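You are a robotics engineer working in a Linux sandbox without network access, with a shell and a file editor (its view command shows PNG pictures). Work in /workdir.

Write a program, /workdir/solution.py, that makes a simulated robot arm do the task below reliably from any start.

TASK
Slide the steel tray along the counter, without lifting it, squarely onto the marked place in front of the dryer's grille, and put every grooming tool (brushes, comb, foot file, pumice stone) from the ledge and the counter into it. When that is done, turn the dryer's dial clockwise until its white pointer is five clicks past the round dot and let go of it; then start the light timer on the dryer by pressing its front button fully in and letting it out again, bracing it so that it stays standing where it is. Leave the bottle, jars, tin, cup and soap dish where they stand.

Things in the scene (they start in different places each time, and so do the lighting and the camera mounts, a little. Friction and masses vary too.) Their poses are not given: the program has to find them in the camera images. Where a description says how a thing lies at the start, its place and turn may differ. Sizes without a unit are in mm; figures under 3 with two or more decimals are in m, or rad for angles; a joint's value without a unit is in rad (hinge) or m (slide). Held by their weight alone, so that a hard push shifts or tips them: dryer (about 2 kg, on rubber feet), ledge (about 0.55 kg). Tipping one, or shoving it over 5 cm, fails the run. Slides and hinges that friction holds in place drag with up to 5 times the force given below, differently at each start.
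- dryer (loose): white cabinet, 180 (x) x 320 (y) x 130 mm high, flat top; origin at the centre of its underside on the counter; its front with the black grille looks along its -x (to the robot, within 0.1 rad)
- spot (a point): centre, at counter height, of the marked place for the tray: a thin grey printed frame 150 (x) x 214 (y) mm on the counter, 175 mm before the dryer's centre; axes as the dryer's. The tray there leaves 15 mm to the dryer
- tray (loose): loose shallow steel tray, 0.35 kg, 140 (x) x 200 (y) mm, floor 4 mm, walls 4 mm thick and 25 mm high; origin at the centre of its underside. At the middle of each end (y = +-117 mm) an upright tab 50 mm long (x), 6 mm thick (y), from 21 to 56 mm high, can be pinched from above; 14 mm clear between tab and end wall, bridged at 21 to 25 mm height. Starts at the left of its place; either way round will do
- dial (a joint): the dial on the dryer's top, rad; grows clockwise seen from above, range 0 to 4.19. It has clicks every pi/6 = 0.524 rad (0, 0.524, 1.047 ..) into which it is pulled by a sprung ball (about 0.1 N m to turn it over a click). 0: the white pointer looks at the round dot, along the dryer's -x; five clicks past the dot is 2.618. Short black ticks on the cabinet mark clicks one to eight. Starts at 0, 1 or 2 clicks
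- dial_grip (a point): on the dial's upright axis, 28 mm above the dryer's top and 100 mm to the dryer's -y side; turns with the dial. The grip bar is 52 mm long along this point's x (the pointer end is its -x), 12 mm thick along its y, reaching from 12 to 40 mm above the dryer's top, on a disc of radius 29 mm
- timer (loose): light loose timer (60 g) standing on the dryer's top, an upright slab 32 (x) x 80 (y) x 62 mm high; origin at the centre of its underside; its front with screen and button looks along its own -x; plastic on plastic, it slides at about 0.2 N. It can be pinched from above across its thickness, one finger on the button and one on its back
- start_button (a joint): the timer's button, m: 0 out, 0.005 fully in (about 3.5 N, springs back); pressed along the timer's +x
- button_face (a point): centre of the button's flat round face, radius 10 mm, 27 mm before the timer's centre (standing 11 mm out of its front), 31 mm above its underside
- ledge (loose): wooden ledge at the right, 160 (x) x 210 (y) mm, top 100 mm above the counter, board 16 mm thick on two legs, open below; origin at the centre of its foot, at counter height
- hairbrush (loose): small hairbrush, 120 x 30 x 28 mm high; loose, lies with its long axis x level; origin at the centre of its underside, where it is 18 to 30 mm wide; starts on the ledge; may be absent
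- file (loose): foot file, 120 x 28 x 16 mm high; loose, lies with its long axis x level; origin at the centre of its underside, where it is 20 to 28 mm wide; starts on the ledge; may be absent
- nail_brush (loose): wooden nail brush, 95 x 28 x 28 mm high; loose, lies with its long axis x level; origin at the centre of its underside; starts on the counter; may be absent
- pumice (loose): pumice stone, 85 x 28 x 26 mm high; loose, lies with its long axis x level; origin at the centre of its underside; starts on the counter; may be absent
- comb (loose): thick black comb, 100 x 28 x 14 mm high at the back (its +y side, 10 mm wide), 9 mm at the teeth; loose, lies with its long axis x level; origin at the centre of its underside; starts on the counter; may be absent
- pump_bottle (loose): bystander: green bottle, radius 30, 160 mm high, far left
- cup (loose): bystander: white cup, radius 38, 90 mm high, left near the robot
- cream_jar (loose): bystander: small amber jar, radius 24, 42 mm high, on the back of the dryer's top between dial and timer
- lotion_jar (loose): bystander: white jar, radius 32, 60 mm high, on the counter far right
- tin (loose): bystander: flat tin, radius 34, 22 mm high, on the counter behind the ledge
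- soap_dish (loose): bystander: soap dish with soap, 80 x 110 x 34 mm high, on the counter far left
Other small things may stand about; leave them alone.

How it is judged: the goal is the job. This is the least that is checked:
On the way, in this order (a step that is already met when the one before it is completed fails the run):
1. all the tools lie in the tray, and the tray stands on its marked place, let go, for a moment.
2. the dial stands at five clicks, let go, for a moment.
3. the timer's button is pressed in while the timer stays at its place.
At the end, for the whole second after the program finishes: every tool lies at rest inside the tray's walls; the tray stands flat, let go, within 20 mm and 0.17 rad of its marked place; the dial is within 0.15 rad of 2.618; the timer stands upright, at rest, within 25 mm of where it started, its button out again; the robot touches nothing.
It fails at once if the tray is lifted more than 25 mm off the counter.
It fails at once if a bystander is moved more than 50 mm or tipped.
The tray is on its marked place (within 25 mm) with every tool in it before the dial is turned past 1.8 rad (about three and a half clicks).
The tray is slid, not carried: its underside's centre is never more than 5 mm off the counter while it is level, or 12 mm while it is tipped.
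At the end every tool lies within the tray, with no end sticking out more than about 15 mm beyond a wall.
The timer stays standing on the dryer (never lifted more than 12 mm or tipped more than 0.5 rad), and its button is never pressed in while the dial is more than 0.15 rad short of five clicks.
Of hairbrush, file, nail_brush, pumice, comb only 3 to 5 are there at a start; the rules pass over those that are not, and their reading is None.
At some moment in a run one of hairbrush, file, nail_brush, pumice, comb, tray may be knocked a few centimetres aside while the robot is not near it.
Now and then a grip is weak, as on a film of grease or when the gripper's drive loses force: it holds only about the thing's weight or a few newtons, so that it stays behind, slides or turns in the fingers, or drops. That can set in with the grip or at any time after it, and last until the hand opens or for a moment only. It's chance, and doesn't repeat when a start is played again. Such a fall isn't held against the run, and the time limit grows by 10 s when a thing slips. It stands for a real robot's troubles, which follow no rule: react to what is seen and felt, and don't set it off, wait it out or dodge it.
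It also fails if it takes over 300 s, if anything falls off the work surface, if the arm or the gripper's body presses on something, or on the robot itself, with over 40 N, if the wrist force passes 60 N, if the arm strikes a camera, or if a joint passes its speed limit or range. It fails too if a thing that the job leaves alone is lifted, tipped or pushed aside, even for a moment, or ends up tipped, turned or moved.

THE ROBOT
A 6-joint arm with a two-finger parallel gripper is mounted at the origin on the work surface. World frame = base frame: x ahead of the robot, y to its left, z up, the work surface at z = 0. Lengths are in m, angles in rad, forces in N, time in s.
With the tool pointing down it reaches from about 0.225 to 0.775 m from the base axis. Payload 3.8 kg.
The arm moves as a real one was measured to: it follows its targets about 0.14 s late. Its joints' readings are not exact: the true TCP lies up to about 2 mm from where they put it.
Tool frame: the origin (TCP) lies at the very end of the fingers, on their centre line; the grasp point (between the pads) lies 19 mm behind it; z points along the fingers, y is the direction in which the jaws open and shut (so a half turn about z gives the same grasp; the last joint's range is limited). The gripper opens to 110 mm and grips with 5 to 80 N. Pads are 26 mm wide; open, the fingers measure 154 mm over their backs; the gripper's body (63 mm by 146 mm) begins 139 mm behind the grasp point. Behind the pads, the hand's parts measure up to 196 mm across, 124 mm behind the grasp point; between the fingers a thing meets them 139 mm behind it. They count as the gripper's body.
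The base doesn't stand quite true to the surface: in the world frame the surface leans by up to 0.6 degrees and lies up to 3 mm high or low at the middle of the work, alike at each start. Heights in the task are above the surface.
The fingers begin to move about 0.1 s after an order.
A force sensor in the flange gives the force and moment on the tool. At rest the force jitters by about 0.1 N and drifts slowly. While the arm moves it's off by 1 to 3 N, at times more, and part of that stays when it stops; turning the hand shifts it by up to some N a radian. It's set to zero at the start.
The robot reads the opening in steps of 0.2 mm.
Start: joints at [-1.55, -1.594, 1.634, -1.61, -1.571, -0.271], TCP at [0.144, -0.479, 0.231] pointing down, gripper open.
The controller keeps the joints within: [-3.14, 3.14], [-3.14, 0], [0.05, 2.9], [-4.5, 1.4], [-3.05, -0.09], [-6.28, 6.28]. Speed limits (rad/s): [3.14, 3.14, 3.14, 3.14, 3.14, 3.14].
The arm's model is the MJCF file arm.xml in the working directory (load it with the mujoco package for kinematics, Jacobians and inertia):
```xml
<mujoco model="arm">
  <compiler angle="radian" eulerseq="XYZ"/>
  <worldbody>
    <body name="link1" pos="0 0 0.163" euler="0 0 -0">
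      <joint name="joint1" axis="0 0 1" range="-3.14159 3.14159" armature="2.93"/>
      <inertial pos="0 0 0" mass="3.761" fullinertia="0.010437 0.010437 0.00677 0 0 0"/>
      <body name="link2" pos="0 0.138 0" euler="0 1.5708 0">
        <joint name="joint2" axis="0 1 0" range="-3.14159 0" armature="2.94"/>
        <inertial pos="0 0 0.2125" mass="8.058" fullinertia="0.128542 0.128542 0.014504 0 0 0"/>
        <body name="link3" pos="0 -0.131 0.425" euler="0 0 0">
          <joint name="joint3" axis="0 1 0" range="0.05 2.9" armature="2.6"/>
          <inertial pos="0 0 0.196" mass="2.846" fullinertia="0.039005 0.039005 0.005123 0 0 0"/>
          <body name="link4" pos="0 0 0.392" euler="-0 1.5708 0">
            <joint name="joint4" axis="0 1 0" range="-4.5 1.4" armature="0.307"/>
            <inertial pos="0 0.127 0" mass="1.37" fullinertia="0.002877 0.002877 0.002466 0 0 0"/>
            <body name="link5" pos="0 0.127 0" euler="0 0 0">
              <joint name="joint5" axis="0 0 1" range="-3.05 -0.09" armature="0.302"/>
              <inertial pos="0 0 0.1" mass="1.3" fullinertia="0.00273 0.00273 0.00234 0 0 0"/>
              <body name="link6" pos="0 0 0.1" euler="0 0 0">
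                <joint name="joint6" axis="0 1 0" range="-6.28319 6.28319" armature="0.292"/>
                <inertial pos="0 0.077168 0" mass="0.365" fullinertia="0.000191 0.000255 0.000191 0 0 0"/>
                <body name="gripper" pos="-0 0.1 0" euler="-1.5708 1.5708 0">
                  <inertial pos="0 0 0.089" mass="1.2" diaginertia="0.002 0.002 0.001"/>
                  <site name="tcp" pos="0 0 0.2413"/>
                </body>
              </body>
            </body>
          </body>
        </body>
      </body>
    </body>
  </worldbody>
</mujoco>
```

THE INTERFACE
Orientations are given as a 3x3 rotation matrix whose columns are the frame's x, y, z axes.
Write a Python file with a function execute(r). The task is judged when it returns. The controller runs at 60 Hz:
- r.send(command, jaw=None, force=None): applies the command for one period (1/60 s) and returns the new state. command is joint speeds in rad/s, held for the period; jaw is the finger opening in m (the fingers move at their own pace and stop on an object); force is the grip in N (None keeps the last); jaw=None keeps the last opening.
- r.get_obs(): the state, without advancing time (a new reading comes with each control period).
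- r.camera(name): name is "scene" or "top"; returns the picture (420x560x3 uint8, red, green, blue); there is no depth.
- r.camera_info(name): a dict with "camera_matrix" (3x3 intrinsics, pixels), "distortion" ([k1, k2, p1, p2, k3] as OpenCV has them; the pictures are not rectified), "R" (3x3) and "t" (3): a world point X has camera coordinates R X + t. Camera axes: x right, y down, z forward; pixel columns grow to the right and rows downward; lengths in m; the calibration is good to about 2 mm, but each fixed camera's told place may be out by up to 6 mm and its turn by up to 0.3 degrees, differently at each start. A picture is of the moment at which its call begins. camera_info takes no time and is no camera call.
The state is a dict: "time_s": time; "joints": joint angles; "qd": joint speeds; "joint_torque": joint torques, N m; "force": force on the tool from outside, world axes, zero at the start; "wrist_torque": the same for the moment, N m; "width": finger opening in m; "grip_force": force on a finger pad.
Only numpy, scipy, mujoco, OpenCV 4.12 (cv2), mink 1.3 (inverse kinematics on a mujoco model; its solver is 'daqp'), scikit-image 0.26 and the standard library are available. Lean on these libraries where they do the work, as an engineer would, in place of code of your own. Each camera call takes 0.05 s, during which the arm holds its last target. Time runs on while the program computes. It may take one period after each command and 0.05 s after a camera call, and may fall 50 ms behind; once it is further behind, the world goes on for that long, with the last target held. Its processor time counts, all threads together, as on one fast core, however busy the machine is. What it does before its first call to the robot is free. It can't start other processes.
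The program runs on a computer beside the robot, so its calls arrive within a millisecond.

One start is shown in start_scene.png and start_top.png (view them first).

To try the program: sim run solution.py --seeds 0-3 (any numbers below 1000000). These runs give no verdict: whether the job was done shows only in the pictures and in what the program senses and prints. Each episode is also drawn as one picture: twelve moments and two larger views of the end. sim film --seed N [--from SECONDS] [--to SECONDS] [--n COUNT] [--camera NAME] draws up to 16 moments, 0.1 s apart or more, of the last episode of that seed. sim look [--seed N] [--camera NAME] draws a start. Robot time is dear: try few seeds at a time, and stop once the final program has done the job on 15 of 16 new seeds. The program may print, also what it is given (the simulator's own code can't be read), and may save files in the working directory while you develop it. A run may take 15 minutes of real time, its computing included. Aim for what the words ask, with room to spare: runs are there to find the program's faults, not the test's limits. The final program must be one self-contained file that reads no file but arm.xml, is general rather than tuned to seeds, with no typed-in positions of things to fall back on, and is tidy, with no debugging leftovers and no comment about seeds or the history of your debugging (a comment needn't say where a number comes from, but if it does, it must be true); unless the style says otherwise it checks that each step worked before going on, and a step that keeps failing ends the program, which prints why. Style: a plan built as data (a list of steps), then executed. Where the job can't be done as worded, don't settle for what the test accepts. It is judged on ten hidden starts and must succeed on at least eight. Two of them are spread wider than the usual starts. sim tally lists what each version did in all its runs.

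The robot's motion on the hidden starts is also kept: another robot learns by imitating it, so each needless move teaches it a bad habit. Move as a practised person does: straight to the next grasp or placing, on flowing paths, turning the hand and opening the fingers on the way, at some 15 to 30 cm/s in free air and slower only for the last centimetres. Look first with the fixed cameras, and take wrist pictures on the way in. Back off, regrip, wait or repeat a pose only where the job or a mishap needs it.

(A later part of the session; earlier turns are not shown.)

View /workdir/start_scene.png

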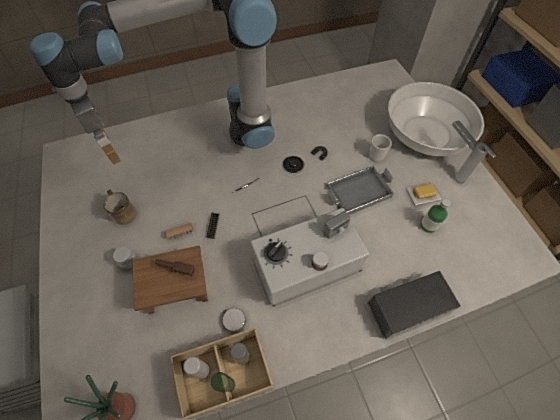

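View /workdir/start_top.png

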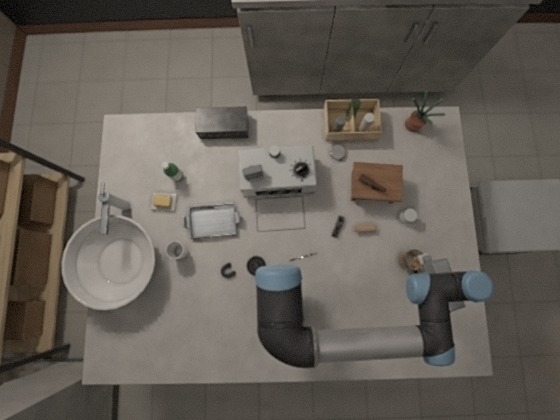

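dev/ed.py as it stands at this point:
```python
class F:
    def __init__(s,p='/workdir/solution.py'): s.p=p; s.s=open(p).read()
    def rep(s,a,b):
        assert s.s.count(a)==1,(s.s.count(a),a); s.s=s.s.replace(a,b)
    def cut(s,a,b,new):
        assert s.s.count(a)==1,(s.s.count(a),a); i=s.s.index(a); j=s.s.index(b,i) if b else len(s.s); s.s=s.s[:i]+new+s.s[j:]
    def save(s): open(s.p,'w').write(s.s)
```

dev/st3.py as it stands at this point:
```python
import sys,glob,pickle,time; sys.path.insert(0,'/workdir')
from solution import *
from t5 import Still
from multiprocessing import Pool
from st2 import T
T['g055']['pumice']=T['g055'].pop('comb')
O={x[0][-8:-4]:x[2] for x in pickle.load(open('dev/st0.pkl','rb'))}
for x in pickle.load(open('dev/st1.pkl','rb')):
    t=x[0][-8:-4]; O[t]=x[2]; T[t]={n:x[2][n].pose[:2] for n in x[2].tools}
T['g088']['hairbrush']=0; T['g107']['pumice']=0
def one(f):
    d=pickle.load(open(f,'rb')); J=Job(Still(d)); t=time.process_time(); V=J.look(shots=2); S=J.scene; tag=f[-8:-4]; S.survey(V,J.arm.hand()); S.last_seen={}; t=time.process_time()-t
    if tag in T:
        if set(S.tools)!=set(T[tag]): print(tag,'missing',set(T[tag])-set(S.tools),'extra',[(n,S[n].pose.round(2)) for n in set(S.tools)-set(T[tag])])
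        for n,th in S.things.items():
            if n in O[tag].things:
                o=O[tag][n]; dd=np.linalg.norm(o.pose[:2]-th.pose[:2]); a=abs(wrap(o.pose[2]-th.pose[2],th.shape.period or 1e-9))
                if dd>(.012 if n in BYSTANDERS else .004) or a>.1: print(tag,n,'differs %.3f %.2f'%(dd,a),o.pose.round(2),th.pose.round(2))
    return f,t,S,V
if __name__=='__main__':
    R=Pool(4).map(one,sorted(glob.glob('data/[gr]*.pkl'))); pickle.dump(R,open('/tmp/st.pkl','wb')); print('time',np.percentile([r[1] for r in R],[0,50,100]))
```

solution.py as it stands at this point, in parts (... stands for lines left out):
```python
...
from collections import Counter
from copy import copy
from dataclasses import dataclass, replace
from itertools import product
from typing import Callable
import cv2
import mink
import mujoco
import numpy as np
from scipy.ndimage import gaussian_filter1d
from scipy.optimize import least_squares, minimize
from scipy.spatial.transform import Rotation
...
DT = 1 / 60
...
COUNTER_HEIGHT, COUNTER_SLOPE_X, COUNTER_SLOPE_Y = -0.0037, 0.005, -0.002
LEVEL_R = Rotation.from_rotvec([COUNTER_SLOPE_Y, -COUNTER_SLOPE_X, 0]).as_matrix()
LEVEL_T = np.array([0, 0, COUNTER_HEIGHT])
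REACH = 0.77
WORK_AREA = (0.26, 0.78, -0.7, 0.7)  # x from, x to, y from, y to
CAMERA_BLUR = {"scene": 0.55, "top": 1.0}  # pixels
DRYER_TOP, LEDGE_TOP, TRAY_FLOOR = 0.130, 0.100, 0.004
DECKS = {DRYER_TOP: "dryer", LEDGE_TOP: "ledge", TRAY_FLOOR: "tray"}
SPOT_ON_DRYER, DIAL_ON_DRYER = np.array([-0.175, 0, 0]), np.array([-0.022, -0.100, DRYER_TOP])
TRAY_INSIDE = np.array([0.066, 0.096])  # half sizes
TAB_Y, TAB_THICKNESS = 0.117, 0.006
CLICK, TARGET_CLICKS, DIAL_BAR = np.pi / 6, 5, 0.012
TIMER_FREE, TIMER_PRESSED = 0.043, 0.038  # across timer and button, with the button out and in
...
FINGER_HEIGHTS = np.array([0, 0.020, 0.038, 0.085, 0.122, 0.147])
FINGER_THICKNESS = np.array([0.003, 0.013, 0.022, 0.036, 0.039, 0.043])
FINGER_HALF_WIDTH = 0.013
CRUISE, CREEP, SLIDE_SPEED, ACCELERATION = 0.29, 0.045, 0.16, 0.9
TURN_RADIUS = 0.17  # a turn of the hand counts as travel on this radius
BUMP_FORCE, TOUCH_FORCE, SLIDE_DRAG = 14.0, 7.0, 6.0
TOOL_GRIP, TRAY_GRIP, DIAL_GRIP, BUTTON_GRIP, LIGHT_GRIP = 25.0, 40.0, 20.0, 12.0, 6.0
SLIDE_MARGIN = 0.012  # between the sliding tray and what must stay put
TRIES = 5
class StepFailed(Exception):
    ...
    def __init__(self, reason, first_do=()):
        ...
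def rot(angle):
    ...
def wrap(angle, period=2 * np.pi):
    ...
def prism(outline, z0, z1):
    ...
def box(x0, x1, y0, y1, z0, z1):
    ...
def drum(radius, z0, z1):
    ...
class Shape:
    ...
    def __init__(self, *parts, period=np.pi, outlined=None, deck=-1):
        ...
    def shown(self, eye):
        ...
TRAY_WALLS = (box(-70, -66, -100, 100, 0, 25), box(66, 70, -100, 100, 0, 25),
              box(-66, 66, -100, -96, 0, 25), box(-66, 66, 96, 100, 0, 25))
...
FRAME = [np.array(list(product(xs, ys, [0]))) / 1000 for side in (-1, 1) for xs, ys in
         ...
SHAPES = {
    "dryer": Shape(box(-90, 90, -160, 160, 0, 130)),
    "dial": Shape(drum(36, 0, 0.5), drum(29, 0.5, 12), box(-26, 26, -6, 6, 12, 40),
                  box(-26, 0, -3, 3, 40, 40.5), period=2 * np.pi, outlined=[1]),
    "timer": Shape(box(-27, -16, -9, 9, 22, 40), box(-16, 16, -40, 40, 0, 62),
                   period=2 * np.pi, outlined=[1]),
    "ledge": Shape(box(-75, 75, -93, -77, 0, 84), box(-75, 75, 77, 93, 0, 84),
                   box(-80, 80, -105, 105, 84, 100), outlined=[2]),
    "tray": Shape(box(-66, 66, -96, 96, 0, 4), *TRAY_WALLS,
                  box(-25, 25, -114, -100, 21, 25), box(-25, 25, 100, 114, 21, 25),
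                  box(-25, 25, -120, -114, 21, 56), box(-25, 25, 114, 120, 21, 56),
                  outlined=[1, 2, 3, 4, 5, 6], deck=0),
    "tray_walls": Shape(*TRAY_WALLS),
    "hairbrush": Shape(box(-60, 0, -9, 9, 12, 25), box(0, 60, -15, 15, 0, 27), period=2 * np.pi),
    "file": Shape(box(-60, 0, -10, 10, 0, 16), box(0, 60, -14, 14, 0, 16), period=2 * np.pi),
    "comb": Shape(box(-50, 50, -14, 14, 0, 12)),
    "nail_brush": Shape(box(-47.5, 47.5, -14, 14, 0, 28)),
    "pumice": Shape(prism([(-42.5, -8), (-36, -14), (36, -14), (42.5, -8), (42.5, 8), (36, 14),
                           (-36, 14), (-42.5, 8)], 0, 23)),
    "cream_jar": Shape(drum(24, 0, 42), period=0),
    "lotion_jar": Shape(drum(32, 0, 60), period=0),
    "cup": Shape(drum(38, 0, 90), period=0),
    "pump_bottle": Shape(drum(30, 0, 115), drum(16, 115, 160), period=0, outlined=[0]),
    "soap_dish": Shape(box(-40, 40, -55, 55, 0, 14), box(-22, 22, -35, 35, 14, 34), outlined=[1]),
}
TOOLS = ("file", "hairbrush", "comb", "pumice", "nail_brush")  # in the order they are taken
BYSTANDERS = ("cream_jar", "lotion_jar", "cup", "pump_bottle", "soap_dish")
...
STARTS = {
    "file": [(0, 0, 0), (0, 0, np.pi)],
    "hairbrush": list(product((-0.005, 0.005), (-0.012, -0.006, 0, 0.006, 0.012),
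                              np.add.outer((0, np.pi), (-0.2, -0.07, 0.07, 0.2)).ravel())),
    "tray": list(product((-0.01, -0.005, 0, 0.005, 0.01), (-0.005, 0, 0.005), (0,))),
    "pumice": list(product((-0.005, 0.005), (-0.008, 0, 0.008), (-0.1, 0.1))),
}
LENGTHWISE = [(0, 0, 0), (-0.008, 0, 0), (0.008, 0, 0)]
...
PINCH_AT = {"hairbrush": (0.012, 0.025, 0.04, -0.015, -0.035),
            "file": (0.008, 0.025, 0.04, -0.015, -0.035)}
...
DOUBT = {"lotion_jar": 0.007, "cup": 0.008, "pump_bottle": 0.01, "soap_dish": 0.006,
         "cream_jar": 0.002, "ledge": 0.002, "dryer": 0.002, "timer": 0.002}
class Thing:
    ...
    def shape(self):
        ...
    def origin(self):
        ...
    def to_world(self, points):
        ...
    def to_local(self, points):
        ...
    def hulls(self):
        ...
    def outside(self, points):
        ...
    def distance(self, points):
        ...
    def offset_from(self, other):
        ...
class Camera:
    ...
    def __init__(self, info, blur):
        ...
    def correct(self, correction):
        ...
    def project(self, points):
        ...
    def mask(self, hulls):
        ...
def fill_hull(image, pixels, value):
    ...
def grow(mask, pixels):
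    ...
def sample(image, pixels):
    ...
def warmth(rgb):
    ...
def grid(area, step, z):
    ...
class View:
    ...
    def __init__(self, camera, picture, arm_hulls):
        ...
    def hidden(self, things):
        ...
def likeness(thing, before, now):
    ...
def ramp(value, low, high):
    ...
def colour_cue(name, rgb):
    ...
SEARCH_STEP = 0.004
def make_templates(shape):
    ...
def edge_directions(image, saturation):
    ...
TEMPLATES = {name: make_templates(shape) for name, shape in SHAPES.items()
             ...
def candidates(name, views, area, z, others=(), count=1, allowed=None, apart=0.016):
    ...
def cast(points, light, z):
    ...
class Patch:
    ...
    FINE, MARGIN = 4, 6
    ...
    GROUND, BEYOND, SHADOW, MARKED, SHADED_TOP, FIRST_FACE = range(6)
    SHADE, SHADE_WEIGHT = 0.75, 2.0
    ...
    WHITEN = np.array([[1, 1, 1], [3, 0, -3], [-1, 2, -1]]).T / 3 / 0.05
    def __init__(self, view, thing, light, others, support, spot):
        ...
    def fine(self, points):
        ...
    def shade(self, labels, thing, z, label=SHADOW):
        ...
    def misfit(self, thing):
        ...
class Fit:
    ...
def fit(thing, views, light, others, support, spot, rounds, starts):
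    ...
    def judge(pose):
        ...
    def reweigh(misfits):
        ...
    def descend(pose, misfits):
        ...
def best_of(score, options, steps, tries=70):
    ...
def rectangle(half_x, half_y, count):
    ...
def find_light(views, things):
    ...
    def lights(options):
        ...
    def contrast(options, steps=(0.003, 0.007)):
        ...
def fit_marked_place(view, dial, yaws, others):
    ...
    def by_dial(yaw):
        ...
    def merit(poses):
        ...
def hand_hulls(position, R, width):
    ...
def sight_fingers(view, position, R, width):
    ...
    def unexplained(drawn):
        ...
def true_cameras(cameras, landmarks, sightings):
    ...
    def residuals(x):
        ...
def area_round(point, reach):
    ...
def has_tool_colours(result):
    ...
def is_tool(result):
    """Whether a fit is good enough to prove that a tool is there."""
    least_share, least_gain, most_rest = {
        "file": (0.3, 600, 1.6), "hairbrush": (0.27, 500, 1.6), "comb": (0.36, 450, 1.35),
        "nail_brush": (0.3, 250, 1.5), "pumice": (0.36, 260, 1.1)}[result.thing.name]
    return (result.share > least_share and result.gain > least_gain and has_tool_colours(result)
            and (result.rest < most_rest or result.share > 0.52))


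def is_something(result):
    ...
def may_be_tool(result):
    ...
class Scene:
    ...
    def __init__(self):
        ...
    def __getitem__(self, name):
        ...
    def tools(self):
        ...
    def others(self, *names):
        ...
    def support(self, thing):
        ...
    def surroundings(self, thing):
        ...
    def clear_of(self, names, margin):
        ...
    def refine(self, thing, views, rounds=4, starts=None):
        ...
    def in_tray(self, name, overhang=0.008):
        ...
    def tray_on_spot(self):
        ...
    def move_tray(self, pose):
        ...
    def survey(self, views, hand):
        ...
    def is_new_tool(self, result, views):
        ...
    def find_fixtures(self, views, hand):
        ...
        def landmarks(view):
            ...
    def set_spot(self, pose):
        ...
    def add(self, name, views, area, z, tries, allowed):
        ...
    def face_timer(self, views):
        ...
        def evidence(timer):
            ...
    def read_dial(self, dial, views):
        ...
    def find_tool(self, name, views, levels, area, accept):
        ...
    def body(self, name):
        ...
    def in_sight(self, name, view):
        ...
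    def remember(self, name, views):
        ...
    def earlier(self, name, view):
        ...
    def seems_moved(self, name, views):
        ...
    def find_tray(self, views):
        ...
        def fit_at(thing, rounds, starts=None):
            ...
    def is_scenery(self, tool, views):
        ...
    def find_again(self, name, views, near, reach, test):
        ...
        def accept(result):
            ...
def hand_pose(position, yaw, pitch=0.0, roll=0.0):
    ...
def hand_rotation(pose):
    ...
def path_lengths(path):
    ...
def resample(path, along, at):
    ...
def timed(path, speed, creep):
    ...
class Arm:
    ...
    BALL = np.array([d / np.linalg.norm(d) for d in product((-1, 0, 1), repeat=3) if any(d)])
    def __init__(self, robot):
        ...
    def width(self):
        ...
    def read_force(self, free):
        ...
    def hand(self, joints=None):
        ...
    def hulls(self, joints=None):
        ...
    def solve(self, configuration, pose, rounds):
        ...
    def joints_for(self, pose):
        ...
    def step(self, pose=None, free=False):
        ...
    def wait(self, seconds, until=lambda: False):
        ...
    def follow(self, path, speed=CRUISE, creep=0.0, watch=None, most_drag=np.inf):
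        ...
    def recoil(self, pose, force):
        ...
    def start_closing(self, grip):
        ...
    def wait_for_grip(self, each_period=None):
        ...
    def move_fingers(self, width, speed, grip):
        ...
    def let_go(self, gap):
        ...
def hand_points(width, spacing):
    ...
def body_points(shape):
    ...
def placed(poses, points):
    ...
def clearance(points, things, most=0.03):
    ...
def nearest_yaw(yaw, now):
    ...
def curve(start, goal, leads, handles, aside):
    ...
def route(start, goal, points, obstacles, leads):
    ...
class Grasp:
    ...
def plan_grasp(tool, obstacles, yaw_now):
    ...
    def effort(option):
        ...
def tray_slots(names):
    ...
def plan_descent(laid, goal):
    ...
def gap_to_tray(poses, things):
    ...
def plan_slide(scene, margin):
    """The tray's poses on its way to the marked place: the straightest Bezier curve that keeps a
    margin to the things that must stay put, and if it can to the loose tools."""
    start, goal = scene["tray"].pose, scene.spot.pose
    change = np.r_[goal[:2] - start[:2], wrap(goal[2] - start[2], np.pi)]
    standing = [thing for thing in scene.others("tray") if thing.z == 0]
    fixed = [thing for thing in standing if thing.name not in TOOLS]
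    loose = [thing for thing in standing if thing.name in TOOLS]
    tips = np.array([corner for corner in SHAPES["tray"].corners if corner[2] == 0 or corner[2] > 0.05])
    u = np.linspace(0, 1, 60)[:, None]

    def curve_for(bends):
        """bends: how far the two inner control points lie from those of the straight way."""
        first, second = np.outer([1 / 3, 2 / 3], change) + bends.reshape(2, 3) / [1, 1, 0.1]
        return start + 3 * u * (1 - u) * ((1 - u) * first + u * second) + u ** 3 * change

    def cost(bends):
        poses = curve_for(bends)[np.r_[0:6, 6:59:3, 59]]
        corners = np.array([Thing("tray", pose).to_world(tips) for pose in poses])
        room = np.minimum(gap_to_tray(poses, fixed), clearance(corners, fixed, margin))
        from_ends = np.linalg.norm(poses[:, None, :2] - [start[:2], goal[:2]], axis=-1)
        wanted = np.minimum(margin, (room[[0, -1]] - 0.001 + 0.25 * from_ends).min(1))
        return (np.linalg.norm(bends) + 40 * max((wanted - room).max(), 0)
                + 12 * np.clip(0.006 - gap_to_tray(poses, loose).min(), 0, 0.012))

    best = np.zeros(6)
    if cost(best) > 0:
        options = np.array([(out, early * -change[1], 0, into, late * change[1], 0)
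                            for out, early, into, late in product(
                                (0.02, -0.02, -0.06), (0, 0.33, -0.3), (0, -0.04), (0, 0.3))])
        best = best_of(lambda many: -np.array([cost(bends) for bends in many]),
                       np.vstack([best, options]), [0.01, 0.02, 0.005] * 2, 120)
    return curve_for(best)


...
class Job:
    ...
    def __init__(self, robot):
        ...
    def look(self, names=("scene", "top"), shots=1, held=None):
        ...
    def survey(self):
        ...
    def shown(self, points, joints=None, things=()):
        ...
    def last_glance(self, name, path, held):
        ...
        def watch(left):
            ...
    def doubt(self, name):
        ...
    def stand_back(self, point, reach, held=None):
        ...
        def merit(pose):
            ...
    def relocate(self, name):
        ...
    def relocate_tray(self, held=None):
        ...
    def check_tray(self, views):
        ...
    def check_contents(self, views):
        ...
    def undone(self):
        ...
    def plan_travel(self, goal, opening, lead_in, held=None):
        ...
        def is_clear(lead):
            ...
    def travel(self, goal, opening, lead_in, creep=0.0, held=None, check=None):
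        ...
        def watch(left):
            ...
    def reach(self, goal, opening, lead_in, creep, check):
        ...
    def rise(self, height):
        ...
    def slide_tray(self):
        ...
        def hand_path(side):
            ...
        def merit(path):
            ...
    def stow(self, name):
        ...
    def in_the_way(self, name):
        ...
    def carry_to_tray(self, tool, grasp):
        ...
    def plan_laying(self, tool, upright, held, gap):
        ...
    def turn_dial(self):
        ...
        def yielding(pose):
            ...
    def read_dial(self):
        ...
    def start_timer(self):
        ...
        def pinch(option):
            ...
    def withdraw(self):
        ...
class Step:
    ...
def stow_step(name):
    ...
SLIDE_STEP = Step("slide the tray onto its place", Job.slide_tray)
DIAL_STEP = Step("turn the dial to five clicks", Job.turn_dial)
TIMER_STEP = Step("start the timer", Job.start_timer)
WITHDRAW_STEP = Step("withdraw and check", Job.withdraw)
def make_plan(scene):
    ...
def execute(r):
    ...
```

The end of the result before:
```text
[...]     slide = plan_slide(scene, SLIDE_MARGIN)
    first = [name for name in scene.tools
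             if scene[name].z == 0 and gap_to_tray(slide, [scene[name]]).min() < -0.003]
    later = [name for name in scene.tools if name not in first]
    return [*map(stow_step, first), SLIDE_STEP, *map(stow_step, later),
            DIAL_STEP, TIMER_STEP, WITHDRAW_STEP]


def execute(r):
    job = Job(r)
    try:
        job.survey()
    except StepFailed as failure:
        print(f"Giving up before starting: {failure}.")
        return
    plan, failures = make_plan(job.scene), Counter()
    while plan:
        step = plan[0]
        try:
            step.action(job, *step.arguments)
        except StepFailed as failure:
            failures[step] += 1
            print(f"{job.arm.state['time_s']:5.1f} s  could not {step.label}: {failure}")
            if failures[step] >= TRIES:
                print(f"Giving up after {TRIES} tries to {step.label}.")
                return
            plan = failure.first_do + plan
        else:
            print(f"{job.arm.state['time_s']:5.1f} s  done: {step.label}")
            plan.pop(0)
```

```bash
cd /workdir && sed -n 1498,1560p solution.py
```

```bash
cd /workdir/dev && export OPENBLAS_NUM_THREADS=1 OMP_NUM_THREADS=1 && cat > e19.py <<'E'
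from ed import F
f=F()
f.rep('"hairbrush": (0.27, 500, 1.6)','"hairbrush": (0.27, 380, 1.6)')
f.rep('"pumice": (0.36, 260, 1.1)','"pumice": (0.36, 245, 1.1)')
f.rep('''    tips = np.array([corner for corner in SHAPES["tray"].corners if corner[2] == 0 or corner[2] > 0.05])
''','''    tips = np.array([corner for corner in SHAPES["tray"].corners if not 0 < corner[2] < 0.05])
''')
f.save()
E
python e19.py; cd ..; nproc; time python dev/st3.py 2>&1 | tail -30
```

```text
        """Move the hand no further than needed for the cameras to see the place round a point."""
        area = grid(area_round(point, reach), reach / 2.01, point[2]).reshape(-1, 3)
        now, bearing = self.arm.pose, np.arctan2(point[1], point[0])
        height = max(now[2], 0.15) + 0.05
        options = [hand_pose(rot(bearing + turn) @ [radius, 0, height], now[3])
                   for turn in (-0.85, -0.6, -0.35, 0.35, 0.6, 0.85) for radius in (0.36, 0.5, 0.62)
                   if abs(bearing + turn) < 0.9]

        def merit(pose):
            shown = self.shown(area, self.arm.joints_for(pose))
            return shown["top"] + 0.5 * shown["scene"] - np.linalg.norm(pose[:3] - now[:3])

        hand = placed(now, hand_points(self.arm.width, 0.012))
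        if clearance(hand, self.scene.others())[0] > 0.02:
            options.append(now)
        goal = max(options, key=merit)
        if goal is not now:
            self.travel(goal, self.arm.jaw if held is None else self.arm.width, 0.001, held=held)
            self.arm.wait(0.15)

    def relocate(self, name):
        """Find a lost tool again: with the hand where it is, or else from further back."""
        near = self.lost[name]
        self.scene.things.pop(name, None)
        if not self.scene.find_again(name, self.look(), near, 0.1, is_tool):
            self.stand_back(near, 0.12)
            views = self.look(shots=2)
            if self.scene.seems_moved("tray", views):
                self.scene.find_tray(views)
            if not any(self.scene.find_again(name, views, near, reach, test) for reach, test in
                       ((0.12, may_be_tool), (0.25, is_tool), (0.15, is_something))):
                raise StepFailed(f"the {name} cannot be found")
        del self.lost[name]

    def relocate_tray(self, held=None):
        views = self.look(held=held)
        if not self.scene.find_tray(views):
            self.stand_back(self.scene["tray"].origin, 0.13, held)
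            views = self.look(held=held)
            if not self.scene.find_tray(views):
                raise StepFailed("the tray cannot be found")
        self.tray_doubtful = False
        self.check_contents(views)

    def check_tray(self, views):
        """Update the poses of the tray and of the tools in it, as far as the views allow."""
        scene = self.scene
        if scene.seems_moved("tray", views):
            self.tray_doubtful = not scene.find_tray(views)
        elif self.slide_unchecked and min(scene.in_sight("tray", view) for view in views) > 0.85:
            self.slide_unchecked = not scene.find_tray(views)
        if not self.tray_doubtful:
            self.check_contents(views)

    def check_contents(self, views):
        for name in self.scene.tools:
            tool = self.scene[name]
            if tool.z == TRAY_FLOOR and self.scene.seems_moved(name, views):
                self.scene.find_again(name, views, tool.origin, 0.07, is_tool)

    def undone(self):
        """The steps needed to have all the tools in the tray and the tray on its place."""
        steps = [stow_step(name) for name in self.slots
```

```text
1
g032 hairbrush differs 0.005 0.00 [ 0.62 -0.35  0.27] [ 0.61 -0.35  0.27]
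g097 dryer differs 0.133 0.04 [ 0.69 -0.17 -0.05] [ 0.67 -0.03 -0.09]
g097 dial differs 0.132 1.01 [ 0.66 -0.26 -1.62] [ 0.63 -0.13 -0.61]
g097 ledge differs 0.005 0.00 [ 0.54 -0.36  2.99] [ 0.54 -0.36  2.99]
g074 hairbrush differs 0.005 0.00 [ 0.49 -0.26  6.35] [ 0.48 -0.26  6.35]
g093 hairbrush differs 0.007 0.02 [ 0.52 -0.35  5.52] [ 0.52 -0.35  5.54]
3473 hairbrush differs 0.004 0.00 [ 0.63 -0.33  0.22] [ 0.63 -0.33  0.21]
5740 pumice differs 0.016 0.04 [ 0.39 -0.18 -0.11] [ 0.38 -0.17 -0.07]
6659 pump_bottle differs 0.019 0.00 [0.58 0.44 0.  ] [0.59 0.43 0.  ]
time [2.62417092 2.9846103  4.22378667]

real	1m34.682s
user	5m44.974s
sys	0m6.206s
```

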